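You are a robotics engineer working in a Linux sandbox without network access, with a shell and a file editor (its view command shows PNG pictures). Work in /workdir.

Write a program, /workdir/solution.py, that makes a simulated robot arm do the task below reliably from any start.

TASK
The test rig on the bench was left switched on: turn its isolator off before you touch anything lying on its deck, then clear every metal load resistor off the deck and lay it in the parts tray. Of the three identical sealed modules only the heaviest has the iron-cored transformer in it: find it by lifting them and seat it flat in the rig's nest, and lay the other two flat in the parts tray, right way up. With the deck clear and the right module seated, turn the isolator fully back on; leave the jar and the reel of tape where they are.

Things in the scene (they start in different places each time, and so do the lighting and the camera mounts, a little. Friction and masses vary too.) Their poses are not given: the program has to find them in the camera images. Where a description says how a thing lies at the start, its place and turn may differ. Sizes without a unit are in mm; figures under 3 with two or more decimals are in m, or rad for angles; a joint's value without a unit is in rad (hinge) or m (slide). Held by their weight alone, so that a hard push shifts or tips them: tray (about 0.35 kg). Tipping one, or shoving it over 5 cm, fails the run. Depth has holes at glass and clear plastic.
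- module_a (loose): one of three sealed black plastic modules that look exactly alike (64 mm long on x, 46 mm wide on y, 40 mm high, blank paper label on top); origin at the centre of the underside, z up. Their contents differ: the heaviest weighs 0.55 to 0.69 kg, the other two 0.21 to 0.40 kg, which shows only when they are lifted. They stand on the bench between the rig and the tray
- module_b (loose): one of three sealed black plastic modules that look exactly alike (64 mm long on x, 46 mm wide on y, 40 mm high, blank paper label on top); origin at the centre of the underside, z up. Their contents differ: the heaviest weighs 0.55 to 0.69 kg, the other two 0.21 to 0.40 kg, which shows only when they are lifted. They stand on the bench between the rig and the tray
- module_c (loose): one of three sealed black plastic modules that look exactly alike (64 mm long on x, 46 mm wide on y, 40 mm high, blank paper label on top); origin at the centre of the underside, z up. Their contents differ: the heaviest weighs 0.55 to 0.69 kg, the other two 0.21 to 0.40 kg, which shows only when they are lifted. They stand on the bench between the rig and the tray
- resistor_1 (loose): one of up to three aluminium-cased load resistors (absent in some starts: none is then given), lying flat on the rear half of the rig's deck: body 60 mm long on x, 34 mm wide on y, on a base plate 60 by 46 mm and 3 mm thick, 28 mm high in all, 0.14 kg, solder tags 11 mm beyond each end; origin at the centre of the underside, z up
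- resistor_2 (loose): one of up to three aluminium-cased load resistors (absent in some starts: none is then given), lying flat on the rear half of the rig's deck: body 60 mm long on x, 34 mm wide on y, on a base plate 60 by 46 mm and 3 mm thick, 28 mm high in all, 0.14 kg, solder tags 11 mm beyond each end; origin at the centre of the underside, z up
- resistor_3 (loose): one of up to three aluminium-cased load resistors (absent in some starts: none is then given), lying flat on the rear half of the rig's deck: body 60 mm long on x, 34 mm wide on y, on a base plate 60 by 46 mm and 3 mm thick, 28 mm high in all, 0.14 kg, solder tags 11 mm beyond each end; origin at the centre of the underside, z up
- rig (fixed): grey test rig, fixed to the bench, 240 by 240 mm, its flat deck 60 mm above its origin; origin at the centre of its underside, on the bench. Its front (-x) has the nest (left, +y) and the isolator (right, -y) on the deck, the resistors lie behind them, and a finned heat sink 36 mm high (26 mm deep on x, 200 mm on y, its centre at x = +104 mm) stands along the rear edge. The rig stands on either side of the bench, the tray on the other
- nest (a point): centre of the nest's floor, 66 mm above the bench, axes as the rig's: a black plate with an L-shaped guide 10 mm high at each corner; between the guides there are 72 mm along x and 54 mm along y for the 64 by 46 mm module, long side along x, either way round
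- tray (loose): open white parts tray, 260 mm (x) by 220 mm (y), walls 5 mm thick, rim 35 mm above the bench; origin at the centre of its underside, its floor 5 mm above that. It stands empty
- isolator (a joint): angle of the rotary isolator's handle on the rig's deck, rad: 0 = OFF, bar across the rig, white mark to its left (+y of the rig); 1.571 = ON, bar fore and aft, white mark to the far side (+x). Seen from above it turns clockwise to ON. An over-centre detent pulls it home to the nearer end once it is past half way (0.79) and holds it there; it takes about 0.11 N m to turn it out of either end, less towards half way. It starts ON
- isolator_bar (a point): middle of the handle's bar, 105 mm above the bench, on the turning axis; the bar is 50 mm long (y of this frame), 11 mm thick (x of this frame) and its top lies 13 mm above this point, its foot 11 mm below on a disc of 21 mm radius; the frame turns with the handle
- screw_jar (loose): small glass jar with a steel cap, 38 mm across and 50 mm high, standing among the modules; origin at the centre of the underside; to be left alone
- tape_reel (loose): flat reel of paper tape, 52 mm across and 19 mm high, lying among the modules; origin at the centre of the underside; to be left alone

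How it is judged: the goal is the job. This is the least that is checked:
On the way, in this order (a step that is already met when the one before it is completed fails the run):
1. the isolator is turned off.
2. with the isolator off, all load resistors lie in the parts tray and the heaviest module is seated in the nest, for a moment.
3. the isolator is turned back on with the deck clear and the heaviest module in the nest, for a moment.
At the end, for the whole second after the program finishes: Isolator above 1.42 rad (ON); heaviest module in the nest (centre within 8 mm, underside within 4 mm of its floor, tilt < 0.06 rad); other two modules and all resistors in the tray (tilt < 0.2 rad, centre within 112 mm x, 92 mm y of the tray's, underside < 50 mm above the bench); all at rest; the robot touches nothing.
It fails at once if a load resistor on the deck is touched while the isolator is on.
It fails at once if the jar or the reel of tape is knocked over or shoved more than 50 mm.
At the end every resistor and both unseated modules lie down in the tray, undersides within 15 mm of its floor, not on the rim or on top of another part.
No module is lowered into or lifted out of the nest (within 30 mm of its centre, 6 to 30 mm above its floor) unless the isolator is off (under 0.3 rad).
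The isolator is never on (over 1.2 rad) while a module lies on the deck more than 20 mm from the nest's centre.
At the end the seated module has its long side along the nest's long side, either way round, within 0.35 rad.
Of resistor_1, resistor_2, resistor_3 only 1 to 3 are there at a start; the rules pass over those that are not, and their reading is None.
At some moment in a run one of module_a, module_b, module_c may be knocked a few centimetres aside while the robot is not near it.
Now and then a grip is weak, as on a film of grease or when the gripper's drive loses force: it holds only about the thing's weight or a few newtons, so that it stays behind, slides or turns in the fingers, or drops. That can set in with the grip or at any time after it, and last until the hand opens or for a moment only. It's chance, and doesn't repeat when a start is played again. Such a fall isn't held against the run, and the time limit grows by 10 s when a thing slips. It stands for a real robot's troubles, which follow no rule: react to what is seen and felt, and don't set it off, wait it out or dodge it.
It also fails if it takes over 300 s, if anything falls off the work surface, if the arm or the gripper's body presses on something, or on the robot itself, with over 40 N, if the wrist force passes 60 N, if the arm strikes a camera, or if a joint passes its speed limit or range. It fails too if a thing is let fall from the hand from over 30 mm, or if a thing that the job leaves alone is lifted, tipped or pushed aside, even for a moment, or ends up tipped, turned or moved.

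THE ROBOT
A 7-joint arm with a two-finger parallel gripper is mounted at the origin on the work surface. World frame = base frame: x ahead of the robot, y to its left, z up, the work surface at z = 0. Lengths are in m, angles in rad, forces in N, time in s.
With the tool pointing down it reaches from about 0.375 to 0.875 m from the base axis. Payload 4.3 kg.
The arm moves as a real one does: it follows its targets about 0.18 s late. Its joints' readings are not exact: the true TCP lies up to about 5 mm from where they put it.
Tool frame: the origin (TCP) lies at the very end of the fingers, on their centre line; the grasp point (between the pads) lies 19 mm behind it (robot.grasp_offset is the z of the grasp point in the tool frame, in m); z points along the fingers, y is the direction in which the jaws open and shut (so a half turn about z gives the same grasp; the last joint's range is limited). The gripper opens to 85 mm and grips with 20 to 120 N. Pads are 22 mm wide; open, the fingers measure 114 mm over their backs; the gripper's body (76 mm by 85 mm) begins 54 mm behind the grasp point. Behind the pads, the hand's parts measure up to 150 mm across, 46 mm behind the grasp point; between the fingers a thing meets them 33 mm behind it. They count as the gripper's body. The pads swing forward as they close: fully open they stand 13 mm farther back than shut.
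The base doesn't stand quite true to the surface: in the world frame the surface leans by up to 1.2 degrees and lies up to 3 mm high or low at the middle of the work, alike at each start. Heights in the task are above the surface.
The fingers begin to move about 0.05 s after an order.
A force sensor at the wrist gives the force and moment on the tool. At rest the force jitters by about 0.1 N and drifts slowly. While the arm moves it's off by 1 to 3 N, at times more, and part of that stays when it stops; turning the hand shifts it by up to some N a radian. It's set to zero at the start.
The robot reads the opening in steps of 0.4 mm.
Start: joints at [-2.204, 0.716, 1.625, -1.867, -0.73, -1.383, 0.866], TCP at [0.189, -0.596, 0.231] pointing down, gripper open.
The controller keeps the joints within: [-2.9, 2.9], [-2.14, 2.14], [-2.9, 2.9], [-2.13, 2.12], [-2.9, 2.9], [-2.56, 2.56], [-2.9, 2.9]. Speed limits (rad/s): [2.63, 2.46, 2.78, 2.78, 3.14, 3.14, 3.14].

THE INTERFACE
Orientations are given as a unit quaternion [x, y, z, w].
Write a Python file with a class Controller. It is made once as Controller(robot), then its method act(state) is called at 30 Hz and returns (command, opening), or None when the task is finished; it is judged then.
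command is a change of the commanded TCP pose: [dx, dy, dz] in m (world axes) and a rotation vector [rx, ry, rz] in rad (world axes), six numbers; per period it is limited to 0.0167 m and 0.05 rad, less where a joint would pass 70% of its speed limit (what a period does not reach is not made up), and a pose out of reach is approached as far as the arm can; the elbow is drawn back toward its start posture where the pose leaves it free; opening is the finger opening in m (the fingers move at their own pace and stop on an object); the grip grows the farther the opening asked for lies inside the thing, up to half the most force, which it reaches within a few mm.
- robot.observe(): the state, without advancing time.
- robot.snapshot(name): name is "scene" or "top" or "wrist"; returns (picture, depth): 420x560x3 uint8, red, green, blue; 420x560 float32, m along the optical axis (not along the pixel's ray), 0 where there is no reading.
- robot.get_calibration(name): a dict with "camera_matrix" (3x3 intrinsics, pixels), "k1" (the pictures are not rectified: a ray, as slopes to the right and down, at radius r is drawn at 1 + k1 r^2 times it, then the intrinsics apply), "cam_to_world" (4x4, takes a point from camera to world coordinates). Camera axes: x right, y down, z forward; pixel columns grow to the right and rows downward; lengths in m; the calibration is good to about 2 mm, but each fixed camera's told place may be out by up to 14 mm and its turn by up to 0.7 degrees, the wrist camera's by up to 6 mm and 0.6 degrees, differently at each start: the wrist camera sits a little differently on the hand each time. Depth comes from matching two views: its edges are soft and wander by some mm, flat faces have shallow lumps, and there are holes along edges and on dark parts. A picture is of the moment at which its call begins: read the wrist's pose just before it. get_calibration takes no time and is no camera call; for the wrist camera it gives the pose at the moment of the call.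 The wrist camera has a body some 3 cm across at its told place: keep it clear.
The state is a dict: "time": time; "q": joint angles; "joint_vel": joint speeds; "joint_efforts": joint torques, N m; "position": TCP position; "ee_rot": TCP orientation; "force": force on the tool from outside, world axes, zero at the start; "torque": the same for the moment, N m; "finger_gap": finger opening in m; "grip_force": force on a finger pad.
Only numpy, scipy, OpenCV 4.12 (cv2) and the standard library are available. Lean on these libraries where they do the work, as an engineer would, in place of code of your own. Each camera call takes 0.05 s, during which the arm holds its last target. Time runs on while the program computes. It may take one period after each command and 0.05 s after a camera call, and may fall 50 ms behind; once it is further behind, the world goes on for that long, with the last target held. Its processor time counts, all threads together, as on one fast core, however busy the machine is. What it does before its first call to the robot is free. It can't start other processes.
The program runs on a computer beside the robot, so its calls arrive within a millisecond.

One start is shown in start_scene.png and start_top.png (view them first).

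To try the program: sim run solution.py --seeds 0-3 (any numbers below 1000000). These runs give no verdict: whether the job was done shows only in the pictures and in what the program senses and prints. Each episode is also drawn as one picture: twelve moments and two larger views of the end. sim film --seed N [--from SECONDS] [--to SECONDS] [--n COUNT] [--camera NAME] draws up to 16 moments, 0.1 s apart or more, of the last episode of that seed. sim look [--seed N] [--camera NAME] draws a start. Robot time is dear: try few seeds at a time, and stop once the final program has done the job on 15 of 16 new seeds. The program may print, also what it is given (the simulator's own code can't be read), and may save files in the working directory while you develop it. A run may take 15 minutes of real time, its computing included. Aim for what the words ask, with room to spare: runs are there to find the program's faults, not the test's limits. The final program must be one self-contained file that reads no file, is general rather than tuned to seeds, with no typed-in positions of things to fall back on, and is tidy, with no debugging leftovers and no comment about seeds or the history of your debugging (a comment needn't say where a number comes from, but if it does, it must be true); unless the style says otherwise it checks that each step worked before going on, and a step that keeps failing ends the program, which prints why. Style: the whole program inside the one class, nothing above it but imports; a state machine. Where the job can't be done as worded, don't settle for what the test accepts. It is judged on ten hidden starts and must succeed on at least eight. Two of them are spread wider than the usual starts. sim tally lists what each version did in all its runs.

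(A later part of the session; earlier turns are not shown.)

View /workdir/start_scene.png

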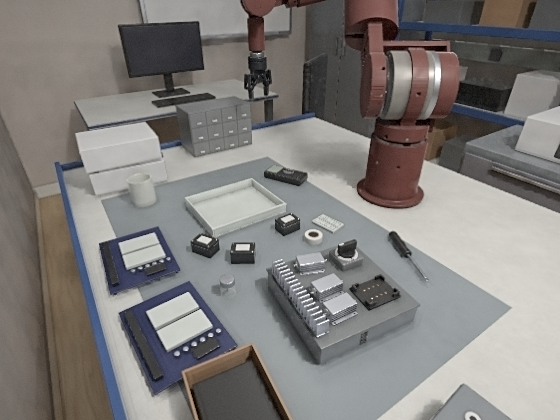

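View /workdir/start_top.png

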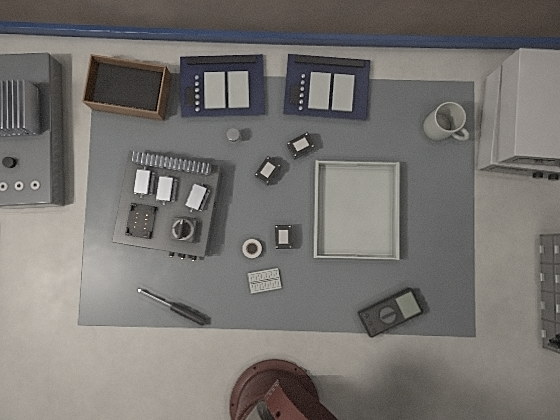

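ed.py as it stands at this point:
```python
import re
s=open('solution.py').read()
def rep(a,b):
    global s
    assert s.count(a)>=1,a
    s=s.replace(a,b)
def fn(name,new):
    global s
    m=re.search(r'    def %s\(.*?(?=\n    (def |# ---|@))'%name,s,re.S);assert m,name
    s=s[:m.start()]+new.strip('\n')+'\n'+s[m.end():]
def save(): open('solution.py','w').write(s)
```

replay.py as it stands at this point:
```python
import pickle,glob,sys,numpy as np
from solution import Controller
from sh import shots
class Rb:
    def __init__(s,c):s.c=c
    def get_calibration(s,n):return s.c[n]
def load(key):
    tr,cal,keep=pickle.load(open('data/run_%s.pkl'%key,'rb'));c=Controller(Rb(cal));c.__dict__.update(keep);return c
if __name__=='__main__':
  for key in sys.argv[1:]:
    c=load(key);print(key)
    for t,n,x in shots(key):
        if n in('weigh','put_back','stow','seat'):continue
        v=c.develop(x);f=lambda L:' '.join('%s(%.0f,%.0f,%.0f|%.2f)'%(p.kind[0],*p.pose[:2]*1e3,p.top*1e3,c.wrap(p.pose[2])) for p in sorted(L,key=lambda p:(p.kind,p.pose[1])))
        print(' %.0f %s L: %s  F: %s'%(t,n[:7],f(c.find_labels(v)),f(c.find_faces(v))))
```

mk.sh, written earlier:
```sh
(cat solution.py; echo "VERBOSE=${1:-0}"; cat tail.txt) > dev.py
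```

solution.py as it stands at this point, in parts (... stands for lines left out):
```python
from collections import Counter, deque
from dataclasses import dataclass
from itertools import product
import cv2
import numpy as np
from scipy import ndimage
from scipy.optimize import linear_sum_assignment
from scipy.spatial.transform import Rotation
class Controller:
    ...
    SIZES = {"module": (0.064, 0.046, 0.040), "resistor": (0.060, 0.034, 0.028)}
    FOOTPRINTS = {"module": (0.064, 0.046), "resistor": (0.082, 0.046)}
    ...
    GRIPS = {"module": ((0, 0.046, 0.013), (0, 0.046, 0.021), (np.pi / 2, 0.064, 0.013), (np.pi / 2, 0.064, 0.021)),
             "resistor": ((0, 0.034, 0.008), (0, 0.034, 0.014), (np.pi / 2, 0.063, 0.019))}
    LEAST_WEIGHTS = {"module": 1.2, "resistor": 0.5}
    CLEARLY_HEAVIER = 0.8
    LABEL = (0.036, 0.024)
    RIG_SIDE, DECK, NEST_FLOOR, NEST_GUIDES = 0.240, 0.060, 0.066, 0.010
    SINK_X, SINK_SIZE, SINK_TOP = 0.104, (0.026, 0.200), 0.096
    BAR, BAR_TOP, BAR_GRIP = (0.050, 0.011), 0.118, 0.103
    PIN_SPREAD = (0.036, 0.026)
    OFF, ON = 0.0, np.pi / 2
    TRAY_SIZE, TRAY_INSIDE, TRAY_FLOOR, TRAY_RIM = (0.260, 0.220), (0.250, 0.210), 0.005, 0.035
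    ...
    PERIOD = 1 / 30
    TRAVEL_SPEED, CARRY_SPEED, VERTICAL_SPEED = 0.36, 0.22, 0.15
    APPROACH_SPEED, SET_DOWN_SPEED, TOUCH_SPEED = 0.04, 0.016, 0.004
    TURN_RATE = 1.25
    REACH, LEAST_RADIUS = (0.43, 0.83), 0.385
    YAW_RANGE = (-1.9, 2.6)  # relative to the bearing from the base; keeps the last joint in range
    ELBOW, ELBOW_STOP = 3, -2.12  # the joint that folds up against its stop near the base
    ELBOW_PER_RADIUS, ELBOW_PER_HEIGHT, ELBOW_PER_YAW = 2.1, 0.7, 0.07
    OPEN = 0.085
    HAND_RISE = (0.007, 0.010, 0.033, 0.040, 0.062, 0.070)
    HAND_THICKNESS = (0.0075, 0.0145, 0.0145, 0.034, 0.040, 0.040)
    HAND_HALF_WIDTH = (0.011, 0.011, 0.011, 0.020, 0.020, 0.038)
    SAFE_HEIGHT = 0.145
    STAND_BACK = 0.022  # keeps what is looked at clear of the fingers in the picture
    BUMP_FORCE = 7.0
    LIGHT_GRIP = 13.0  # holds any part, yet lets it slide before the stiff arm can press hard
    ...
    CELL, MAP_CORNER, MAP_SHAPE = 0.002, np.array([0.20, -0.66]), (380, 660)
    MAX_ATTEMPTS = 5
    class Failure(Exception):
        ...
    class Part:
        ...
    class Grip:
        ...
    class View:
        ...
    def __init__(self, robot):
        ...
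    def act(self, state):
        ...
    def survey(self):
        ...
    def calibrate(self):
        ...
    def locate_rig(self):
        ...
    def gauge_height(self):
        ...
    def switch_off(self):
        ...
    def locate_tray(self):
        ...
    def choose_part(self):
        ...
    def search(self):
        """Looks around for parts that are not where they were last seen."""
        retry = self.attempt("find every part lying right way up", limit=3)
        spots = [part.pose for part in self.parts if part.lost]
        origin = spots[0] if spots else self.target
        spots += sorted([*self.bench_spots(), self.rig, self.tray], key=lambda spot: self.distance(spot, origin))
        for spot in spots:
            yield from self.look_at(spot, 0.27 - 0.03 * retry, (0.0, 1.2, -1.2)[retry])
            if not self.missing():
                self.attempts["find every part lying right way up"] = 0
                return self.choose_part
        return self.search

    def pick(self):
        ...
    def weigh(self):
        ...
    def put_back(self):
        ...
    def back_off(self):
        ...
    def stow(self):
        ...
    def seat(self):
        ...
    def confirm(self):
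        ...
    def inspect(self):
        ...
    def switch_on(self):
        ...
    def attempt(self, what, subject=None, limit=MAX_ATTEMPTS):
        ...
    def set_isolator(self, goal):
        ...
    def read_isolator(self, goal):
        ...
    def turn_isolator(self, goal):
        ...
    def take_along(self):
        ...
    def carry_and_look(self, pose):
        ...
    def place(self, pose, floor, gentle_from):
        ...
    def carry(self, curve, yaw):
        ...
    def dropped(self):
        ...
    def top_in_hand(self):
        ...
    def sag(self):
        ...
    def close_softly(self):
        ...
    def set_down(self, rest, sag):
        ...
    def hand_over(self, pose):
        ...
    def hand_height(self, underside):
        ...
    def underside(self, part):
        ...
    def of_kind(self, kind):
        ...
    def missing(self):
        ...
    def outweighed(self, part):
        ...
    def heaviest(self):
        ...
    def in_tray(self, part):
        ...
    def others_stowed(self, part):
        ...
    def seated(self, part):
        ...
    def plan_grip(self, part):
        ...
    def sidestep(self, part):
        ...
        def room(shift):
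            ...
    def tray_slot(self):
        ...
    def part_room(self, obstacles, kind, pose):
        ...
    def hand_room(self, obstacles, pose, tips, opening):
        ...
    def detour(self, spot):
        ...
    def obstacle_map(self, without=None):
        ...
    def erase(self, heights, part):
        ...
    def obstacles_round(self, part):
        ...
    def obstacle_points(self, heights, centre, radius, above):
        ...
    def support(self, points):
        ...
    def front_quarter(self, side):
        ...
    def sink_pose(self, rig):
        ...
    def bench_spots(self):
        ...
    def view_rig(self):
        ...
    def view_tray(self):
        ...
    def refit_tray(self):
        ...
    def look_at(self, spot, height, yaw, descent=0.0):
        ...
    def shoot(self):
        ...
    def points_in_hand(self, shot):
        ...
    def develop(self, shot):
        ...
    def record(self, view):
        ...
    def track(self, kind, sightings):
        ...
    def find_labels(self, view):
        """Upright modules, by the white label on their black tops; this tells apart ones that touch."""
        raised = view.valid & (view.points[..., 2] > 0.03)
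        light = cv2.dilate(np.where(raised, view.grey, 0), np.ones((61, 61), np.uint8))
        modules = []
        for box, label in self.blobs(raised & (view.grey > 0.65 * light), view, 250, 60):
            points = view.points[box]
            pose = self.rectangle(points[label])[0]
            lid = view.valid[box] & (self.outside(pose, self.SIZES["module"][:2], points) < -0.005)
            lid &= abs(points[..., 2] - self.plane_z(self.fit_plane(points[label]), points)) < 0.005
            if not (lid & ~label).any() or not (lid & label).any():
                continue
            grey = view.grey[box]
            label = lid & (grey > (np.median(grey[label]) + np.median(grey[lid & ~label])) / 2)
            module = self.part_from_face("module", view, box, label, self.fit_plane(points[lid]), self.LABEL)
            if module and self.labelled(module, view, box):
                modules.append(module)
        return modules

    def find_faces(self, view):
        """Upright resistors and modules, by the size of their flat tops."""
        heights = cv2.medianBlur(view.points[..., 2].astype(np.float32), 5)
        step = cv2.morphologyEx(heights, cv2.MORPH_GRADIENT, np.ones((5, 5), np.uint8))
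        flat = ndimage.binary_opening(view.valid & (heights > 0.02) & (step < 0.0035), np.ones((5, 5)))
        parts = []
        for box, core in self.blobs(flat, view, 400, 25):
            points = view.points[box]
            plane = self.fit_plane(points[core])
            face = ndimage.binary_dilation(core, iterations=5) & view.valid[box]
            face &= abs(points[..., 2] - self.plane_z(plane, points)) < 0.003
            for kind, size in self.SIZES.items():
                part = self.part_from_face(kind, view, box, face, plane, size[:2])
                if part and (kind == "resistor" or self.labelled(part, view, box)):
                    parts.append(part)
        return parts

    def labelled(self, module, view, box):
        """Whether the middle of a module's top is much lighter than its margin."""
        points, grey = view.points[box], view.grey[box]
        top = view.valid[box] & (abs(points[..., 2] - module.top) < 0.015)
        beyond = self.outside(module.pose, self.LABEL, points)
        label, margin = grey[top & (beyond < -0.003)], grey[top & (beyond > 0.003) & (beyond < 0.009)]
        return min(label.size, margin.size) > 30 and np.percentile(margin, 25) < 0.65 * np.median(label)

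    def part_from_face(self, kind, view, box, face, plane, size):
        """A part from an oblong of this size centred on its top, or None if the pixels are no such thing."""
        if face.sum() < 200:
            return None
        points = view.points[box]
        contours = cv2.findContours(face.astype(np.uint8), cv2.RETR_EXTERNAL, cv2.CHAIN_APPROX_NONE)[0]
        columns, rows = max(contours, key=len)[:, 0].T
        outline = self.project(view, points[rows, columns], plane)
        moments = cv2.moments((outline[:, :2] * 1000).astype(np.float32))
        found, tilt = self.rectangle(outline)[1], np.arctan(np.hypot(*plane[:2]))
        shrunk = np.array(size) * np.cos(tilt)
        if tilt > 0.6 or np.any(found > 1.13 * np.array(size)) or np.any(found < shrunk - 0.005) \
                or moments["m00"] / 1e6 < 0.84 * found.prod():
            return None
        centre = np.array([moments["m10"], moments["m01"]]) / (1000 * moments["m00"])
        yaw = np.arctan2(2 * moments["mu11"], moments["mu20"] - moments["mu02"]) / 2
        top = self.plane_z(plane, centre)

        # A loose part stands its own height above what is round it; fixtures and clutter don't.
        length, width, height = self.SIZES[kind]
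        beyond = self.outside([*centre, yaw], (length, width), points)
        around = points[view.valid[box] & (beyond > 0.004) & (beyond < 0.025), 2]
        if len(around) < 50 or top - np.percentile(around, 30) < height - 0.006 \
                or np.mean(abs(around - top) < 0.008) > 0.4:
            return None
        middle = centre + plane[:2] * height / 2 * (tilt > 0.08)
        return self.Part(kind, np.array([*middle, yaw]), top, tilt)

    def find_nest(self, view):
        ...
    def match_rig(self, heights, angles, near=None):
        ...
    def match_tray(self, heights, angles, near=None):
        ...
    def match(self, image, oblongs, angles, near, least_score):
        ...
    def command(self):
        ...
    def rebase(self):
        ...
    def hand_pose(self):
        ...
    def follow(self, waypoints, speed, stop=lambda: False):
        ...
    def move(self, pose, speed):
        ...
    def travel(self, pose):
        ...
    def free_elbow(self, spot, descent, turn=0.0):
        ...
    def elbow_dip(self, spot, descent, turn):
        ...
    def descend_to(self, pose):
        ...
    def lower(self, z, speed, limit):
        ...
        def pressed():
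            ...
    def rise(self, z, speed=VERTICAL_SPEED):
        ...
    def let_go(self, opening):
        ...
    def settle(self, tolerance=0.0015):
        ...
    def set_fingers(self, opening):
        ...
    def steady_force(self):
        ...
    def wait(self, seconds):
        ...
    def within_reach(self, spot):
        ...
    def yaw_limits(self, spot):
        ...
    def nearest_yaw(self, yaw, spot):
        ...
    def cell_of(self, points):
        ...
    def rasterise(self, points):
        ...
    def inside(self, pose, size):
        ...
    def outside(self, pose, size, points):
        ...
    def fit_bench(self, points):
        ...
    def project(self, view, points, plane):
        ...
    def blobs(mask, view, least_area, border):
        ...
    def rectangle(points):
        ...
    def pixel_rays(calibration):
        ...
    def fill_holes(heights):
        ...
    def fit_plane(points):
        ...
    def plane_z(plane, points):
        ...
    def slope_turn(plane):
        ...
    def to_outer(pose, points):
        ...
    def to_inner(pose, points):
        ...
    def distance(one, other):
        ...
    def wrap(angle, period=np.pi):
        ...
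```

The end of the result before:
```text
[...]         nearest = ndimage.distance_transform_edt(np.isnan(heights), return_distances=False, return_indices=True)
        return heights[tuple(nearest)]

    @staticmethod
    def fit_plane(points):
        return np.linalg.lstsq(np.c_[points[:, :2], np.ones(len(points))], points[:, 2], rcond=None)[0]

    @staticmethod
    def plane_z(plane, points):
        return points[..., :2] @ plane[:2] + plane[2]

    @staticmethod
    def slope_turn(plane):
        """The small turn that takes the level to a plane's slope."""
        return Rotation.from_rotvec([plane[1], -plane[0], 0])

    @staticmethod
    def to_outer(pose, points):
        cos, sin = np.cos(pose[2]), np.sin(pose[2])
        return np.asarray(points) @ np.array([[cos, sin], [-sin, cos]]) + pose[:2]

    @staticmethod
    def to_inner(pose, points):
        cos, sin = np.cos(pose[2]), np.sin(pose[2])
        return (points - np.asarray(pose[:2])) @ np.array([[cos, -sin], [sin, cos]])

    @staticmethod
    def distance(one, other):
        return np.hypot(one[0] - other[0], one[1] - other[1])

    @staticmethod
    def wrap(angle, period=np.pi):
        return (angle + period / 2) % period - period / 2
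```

```bash
cd /workdir; python3 - <<'E'
from ed import *
rep("def part_from_face(self, kind, view, box, face, plane, size):","def part_from_face(self, kind, view, box, face, plane, size, least_fill):")
rep("< 0.84 * found.prod()","< least_fill * found.prod()")
rep("self.fit_plane(points[lid]), self.LABEL)","self.fit_plane(points[lid]), self.LABEL, 0.86)")
rep("face, plane, size[:2])","face, plane, size[:2], 0.75)")
rep("""        retry = self.attempt("find every part lying right way up", limit=3)
""","""        step = "find every part lying right way up"
        retry = self.attempt(step, limit=3)
""")
rep("""self.attempts["find every part lying right way up"] = 0""","del self.attempts[step]")
save()
E
python3 replay.py 488_-275 514_321 517_-294 503_-310 > rp.txt; grep -E "^ (138) " rp.txt; grep -oE "[mr]\([0-9]+,-?[0-9]+,[0-9]+" rp.txt | awk -F'[(,]' '{print $1,$4}' | sort | uniq -c; sed -n 318,600p solution.py; rm data/run_* data/shots_* data/tr_*;  sh mk.sh 0; sim run dev.py --seeds 9,14,16,17
```

```text
 138 confirm L: m(494,327,45|1.45) m(349,348,45|1.43)  F: m(492,326,45|1.42) m(349,349,45|1.46) r(334,251,33|1.39)
     22 m 106
      2 m 107
     73 m 39
     55 m 40
      7 m 44
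     57 m 45
     13 r 32
     11 r 33
     16 r 87
     31 r 88
    def stow(self):
        """Lays the held part in the tray, in a place that is seen to be free on arrival."""
        self.take_along()
        view = yield from self.carry_and_look(self.tray_slot())
        if view:
            self.refit_tray()
            yield from self.place(self.tray_slot(), self.TRAY_FLOOR, 0.010)
        return self.confirm

    def seat(self):
        """Seats the held module in the nest, which is measured anew on arrival."""
        self.take_along()
        view = yield from self.carry_and_look(self.nest)
        if view:
            nest = self.find_nest(view)
            self.nest = self.nest if nest is None else nest
            yield from self.place(self.nest, self.NEST_FLOOR, self.NEST_GUIDES + 0.007)
        return self.confirm

    def confirm(self):
        """Looks where the part left the hand; until it is seen there it counts as lost."""
        part, self.held = self.held, None
        if self.dropped():
            print(f"A {part.kind} slipped from the fingers.")
        part.pose[:2], part.lost = self.target[:2], True
        yield from self.rise(self.SAFE_HEIGHT, self.CARRY_SPEED)
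        yield from self.look_at(part.pose, self.support(part.pose) + 0.19, self.target[3])
        return self.choose_part

    def inspect(self):
        """Makes sure that the tray holds its parts, and the deck nothing but the seated module."""
        self.attempt("see the deck clear and the parts in their places")
        yield from self.view_tray()
        yield from self.view_rig()
        heaviest = self.heaviest()
        if self.missing() or not (self.seated(heaviest) and self.others_stowed(heaviest)):
            return self.choose_part
        deck = self.inside(self.rig, (self.RIG_SIDE, self.RIG_SIDE))
        fixtures = (self.inside(self.sink_pose(self.rig), np.add(self.SINK_SIZE, 0.02))
                    | self.inside(self.nest, (0.10, 0.08))
                    | self.inside([*self.isolator, self.rig[2]], (0.085, 0.085)))
        cluttered = np.sum(deck & ~fixtures & (self.heights > self.DECK + 0.012)) * self.CELL ** 2
        return self.inspect if cluttered > 3e-4 else self.switch_on

    def switch_on(self):
        yield from self.set_isolator(self.ON)
        print(f"Done at {self.state['time']:.0f} s. Module weights in N:",
              ", ".join(f"{part.weight:.1f}" for part in self.of_kind("module")))

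    def attempt(self, what, subject=None, limit=MAX_ATTEMPTS):
        """Counts a try at a step, and returns the number of earlier ones."""
        key = what if subject is None else (what, subject)
        if self.attempts[key] >= limit:
            raise self.Failure(f"could not {what} in {limit} tries")
        self.attempts[key] += 1
        return self.attempts[key] - 1

    # ------------------------------------------------------------------ the isolator

    def set_isolator(self, goal):
        """Turns the isolator until it is seen to stand at the goal."""
        while True:
            self.attempt("turn the isolator " + ("on" if goal == self.ON else "off"), limit=7)
            if (yield from self.read_isolator(goal)):
                if abs(self.isolator_angle - goal) < 0.1:
                    return
                yield from self.turn_isolator(goal)

    def read_isolator(self, goal):
        """Looks at the handle and notes its axis and its angle; returns whether it was made out."""
        quarter = self.front_quarter(-1)
        yaw = self.rig[2] + np.pi / 2 - self.isolator_angle
        yield from self.travel([*self.to_outer([*quarter, yaw], [-self.STAND_BACK, 0]), self.BAR_TOP + 0.09, yaw])
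        if abs(self.isolator_angle - goal) > 0.1:
            yield from self.free_elbow(quarter, 0.1, max(self.isolator_angle - goal, 0))
        view = self.develop(self.shoot())
        self.record(view)
        near = np.linalg.norm(view.points[..., :2] - quarter, axis=-1) < 0.05
        top = view.valid & near & (abs(view.points[..., 2] - self.BAR_TOP) < 0.004)
        top = ndimage.binary_opening(top, np.ones((2, 2)))
        if top.sum() < 100:
            return False
        pose, size = self.rectangle(view.points[top])
        if np.any(abs(size - self.BAR) > 0.006):
            return False
        self.isolator = pose[:2]
        self.isolator_angle = np.pi / 4 + self.wrap(self.rig[2] + np.pi / 4 - pose[2])
        return True

    def turn_isolator(self, goal):
        """Turns the bar with the fingers as a loose fork, giving way sideways to follow its true axis."""
        start_yaw, end_yaw = self.rig[2] + np.pi / 2 - np.array([self.isolator_angle, goal])
        self.opening = 0.03
        yield from self.descend_to([*self.isolator, self.level + self.BAR_TOP + 0.008, start_yaw])
        if not (yield from self.lower(self.level + self.BAR_GRIP, self.APPROACH_SPEED, self.BUMP_FORCE)):
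            yield from self.settle(0.002)
            tare = np.mean(self.forces, axis=0)
            yield from self.set_fingers(self.BAR[1] + 0.005)
            progress = (1 - np.cos(np.linspace(0, np.pi, 75))) / 2
            for share in np.r_[progress, np.ones(6)]:
                force = (self.state["force"] - tare)[:2]
                if np.linalg.norm(force) > 25:
                    break
                self.target[:2] += 1.5e-5 * (force - np.clip(force, -2.5, 2.5))
                self.target[3] = start_yaw + share * (end_yaw - start_yaw)
                yield
            else:
                self.isolator_angle = goal
        yield from self.let_go(0.03)

    # ------------------------------------------------------------------ handling parts

    def take_along(self):
        """Strikes the lifted part from the map."""
        self.held = self.part
        self.erase(self.heights, self.held)

    def carry_and_look(self, pose):
        """Carries the held part to just short of a flat pose and returns the view, or None if it fell."""
        yaw = self.nearest_yaw(pose[2] + self.grip.turn, pose)
        spot = self.within_reach(self.to_outer([*pose[:2], yaw], [-0.055, 0]))
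        if not (yield from self.carry(self.detour(spot), yaw)):
            return None
        view = self.develop(self.shoot())
        self.record(view)
        return view

    def place(self, pose, floor, gentle_from):
        """Brings the held part over a flat pose, sets it down by feel and lets go."""
        *spot, yaw = self.hand_over(pose)
        rest = self.hand_height(floor)
        dip = self.elbow_dip(spot, self.target[2] - rest, max(yaw - self.target[3], 0))
        corners = [corner for corner in (self.target[:2], dip, spot) if corner is not None]
        curve = np.vstack([np.linspace(start, end, 12) for start, end in zip(corners, corners[1:])])
        if not (yield from self.carry(curve, yaw)):
            return
        sag = self.sag()
        if (yield from self.follow([[*spot, min(rest + sag + gentle_from, self.target[2]), yaw]], 0.1, self.dropped)):
            return
        yield from self.settle()
        if self.dropped():
            return
        yield from self.set_down(rest, sag)
        yield from self.set_fingers(self.grip.width + 0.010)

    def carry(self, curve, yaw):
        """Takes the held part along a curve, just clear of everything; returns whether it is still held."""
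        points = self.obstacle_points(self.obstacle_map(), curve.mean(axis=0), 0.6, 0.03)
        tallest_loose = self.TRAY_FLOOR + self.SIZES["module"][2]
        undersides = []
        for place in curve:
            gap = np.hypot(*(points[:, :2] - place).T)
            undersides.append(max(points[gap < 0.065, 2].max(initial=tallest_loose) + 0.022,
                                  points[gap < 0.095, 2].max(initial=0) - 0.025))
        spans = np.linalg.norm(curve[:, None] - curve, axis=-1)
        undersides = np.max(np.array(undersides) - 0.7 * spans, axis=1)
        path = np.c_[curve, self.hand_height(undersides), np.linspace(self.target[3], yaw, len(curve))]
        if path[0, 2] > self.target[2] + 0.03:
            yield from self.rise(path[0, 2] - 0.015, 0.1)
        if not (yield from self.follow(path, self.CARRY_SPEED, self.dropped)):
            yield from self.settle(0.005)
        return not self.dropped()

    def dropped(self):
        return self.state["finger_gap"] < self.grip.width - 0.008

    def top_in_hand(self):
        """The gripped part's top on the hand's z axis, and how far its tilt lowers a corner; NaN if unseen."""
        length, width, height = self.SIZES[self.part.kind]
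        half = np.array([width, length] if self.grip.turn else [length, width]) / 2
        points, valid, _ = self.points_in_hand(self.shoot())
        points = points[valid] - [self.grip.ahead, 0, self.hand_height(0) - self.level - height]
        points = points[np.all(abs(points - [0, 0, 0.008]) < [half[0] - 0.008, 0.010, 0.020], axis=1)]
        for band in (0.004, 0.002):
            if len(points) < 300:
                return np.nan, np.nan
            plane = self.fit_plane(points)
            points = points[abs(points[:, 2] - self.plane_z(plane, points)) < band]
        return plane[2], max(abs(plane[:2]) @ half - 0.001, 0)

    def sag(self):
        """How much lower than expected the gripped part hangs; a generous guess if it is not made out."""
        top, corner = self.top_in_hand()
        return max(np.nan_to_num(top - self.grip.top + corner, nan=0.03), 0)

    def close_softly(self):
        """Takes a light grip; a hard one would press the part down, as the pads swing forward."""
        self.opening = self.grip.width + 0.002
        yield from self.wait(0.2)
        while self.state["grip_force"] < self.LIGHT_GRIP / 2 and self.opening > self.grip.width - 0.006:
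            self.opening -= 0.00016
            yield
        yield from self.wait(0.1)

    def set_down(self, rest, sag):
        """Eases the grip, and lowers the hand until the part is felt to stand, at z = rest or up to sag higher."""
        if self.state["grip_force"] > 2 * self.LIGHT_GRIP:
            self.opening = self.state["finger_gap"] + 0.0002
            for _ in range(45):
                if self.state["grip_force"] < 1.6 * self.LIGHT_GRIP:
                    break
                self.opening += 0.00004
                yield
        if not (yield from self.lower(min(rest + sag + 0.0025, self.target[2]), self.SET_DOWN_SPEED, self.BUMP_FORCE)):
            yield from self.lower(rest - 0.003, self.TOUCH_SPEED, 3.0)

    def hand_over(self, pose):
        """The hand's flat pose that puts the gripped part at this one."""
        yaw = self.nearest_yaw(pose[2] + self.grip.turn, pose)
        return np.array([*self.to_outer([*pose[:2], yaw], [-self.grip.ahead, 0]), yaw])

    def hand_height(self, underside):
        """The TCP's z with the gripped part's underside this high; open fingers end short of the TCP."""
        return self.level + underside + self.grip.tips - 0.013 * (self.grip.width / self.OPEN) ** 2.5

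    def underside(self, part):
        return part.top - self.SIZES[part.kind][2]

    def of_kind(self, kind):
        return [part for part in self.parts if part.kind == kind]

    def missing(self):
        return len(self.of_kind("module")) < 3 or any(part.lost for part in self.parts)

    def outweighed(self, part):
        return any(other.weight is not None and other.weight > part.weight + self.CLEARLY_HEAVIER
                   for other in self.of_kind("module"))

    def heaviest(self):
        """The module that is clearly heavier than the other two, or None while that is not known."""
        modules = self.of_kind("module")
        if any(part.weight is None for part in modules):
            return None
        leaders = [part for part in modules if not self.outweighed(part)]
        return leaders[0] if len(leaders) == 1 else None

    def in_tray(self, part):
        return (np.all(abs(self.to_inner(self.tray, part.pose[:2])) < [0.108, 0.088])
                and abs(self.underside(part) - self.TRAY_FLOOR) < 0.005 and part.tilt < 0.13)

    def others_stowed(self, part):
        return all(self.in_tray(other) for other in self.parts if other is not part)

    def seated(self, part):
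        return (self.distance(part.pose, self.nest) < 0.007 and abs(self.wrap(part.pose[2] - self.nest[2])) < 0.2
                and abs(self.underside(part) - self.NEST_FLOOR) < 0.003 and part.tilt < 0.07)

    # ------------------------------------------------------------------ planning

    def plan_grip(self, part):
        """The grip with the most room on both sides of each finger, preferably central and deep."""
        obstacles = self.obstacles_round(part)
        ways = self.GRIPS[part.kind]
        grips = []
        for (turn, width, tips), ahead, slack in product(ways, (0, -0.007, 0.007, -0.014, 0.014),
                                                         (0.008, 0.006, 0.004, 0.0025)):
            yaw, opening = part.pose[2] + turn, width + 2 * slack
            pose = [*self.to_outer([*part.pose[:2], yaw], [-ahead, 0]), yaw]
            room = min(slack, self.hand_room(obstacles, pose, self.underside(part) + tips, opening))
            score = room - 0.002 * turn - 0.15 * abs(ahead) - 0.25 * (tips - ways[0][2])
            grips.append(self.Grip(turn, ahead, tips, width, opening, room, score))
        return max(grips, key=lambda grip: grip.score)

    def sidestep(self, part):
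        """A small shift that takes a gripped part and the hand away from whatever they could rub on."""
        obstacles = self.obstacles_round(part)
        x, y, _, yaw = self.target

        def room(shift):
            moved = obstacles - [*shift, 0]
            return min(0.008, self.part_room(moved, part.kind, part.pose),
                       self.hand_room(moved, [x, y, yaw], self.underside(part) + self.grip.tips, self.grip.width))

        shifts = [size * np.array([np.cos(angle), np.sin(angle)])
                  for size, angle in product((0, 0.004, 0.008), np.arange(12) * np.pi / 6)]
        return max(shifts, key=lambda shift: room(shift) - 0.3 * np.linalg.norm(shift))

    def tray_slot(self):
        """A free place in the tray: modules in the row far from the rig, resistors in the near one."""
        part, grip = self.held, self.grip
        obstacles = self.obstacle_points(self.obstacle_map(), self.tray, 0.22, self.TRAY_FLOOR + 0.006)
        rig_side = np.sign(self.to_inner(self.tray, self.rig[:2])[1])
        row = 0.048 * (rig_side if part.kind == "resistor" else -rig_side)
seed 9: ran (188.35 s, 1.38 s of it while the program computed)
  peaks (forces smoothed over 0.04 s; joint_speed as a share of its limit): {'wrist_N': 20.7, 'joint_speed': 0.73}
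  printed:
    uid 4365175
    Done at 187 s. Module weights in N: 3.8, 5.9, 2.2
    key 521_-277 cam [ 0.2618 -2.8154  1.2351] [ 0.0011 -0.0063  0.    ] bench [0.0026 0.0116 0.    ] rig [ 0.521  -0.277   0.0884] tray [0.481  0.349  0.1309]
       module tray [-75.6  49.3] yaw 1.57 under 4.7 tilt 0.008 3.79 
       module nest [-1.3  1.1] yaw -0.01 under 65.9 tilt 0.001 5.91 
       resistor tray [-73.1 -50.8] yaw -1.54 under 4.8 tilt 0.008 1.44 
       resistor tray [ 74.  -49.9] yaw 1.52 under 4.6 tilt 0.020 1.51 
       module tray [75.2 47.9] yaw 1.57 under 5.0 tilt 0.005 2.2 
    65.2    sidestep [-0.008  0.   ]
    77.6    sidestep [0.002  0.0035]
    96.5    sidestep [0.004 0.   ]
    181.7    ELBOW at stop switch_on [ 0.4667 -0.3402  0.1018  1.6383]
seed 14: ran (199.18 s, 1.65 s of it while the program computed)
  peaks (forces smoothed over 0.04 s; joint_speed as a share of its limit): {'wrist_N': 21.74, 'joint_speed': 0.73}
  printed:
    uid 4509456
    A resistor does not hang firm and free in the fingers: taking it anew.
    Done at 198 s. Module weights in N: 4.0, 6.4, 2.5
    key 517_-294 cam [ 3.0189 -2.6854 -1.4053] [-0.005  -0.0024 -0.    ] bench [0.0015 0.0111 0.    ] rig [ 0.517  -0.295   0.1089] tray [0.565  0.217  0.0611]
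       module tray [-76.2  46.1] yaw -1.56 under 5.1 tilt 0.023 4.02 
       resistor tray [-74.  -47.8] yaw -1.55 under 4.9 tilt 0.017 1.64 
       resistor tray [ -0.1 -45. ] yaw 1.55 under 4.2 tilt 0.018 1.23 
       resistor tray [ 75. -49.] yaw 1.54 under 4.5 tilt 0.010 1.61 
       module nest [1.4 0.9] yaw -0.01 under 66.3 tilt 0.003 6.42 
       module tray [74.3 49.1] yaw 1.56 under 5.0 tilt 0.006 2.53 
    101.2    sidestep [-0.008  0.   ]
    121.1    sidestep [0.004 0.   ]
    130.7    sidestep [ 0.002  -0.0035]
    150.7    sidestep [-0.004  0.   ]
seed 16: stopped at 42.53 s: the arm or the gripper's body pressed on something with over 40 N (arm upper2 on tray_c4) (42.53 s, 0.49 s of it while the program computed)
  peaks (forces smoothed over 0.04 s; joint_speed as a share of its limit): {'wrist_N': 18.49, 'joint_speed': 0.71}
  printed:
    uid 4246733
seed 17: ran (176.41 s, 1.18 s of it while the program computed)
  peaks (forces smoothed over 0.04 s; joint_speed as a share of its limit): {'wrist_N': 21.04, 'joint_speed': 0.73}
  printed:
    uid 4542081
    Done at 175 s. Module weights in N: 6.2, 3.7, 2.5
    key 521_289 cam [-3.8424  1.1607  3.0973] [ 0.0025 -0.0006  0.    ] bench [0.0051 0.0195 0.    ] rig [ 0.521   0.289  -0.0446] tray [ 0.567  -0.281   0.0349]
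       module nest [-0.2 -1.4] yaw -0.03 under 65.8 tilt 0.002 6.18 
       resistor tray [-73.4  48.3] yaw -1.55 under 4.9 tilt 0.025 1.53 
       module tray [ 73.8 -49. ] yaw 1.56 under 4.6 tilt 0.005 3.66 
       module tray [-75.8 -46.3] yaw -1.55 under 5.1 tilt 0.005 2.52 
    72.0    ELBOW at stop pick [ 0.5152  0.0948  0.0047 -1.3782]
    76.3    ELBOW at stop put_back [ 0.5152  0.0948  0.0074 -1.3782]
    77.2    ELBOW at stop put_back [ 0.5152  0.0948  0.0046 -1.3782]
    122.3    sidestep [0.002  0.0035]
seed 9 drawn, picture: /workdir/pics/film_37_9.png
seed 14 drawn, picture: /workdir/pics/film_37_14.png
seed 16 drawn, picture: /workdir/pics/film_37_16.png
seed 17 drawn, picture: /workdir/pics/film_37_17.png
4 run
```

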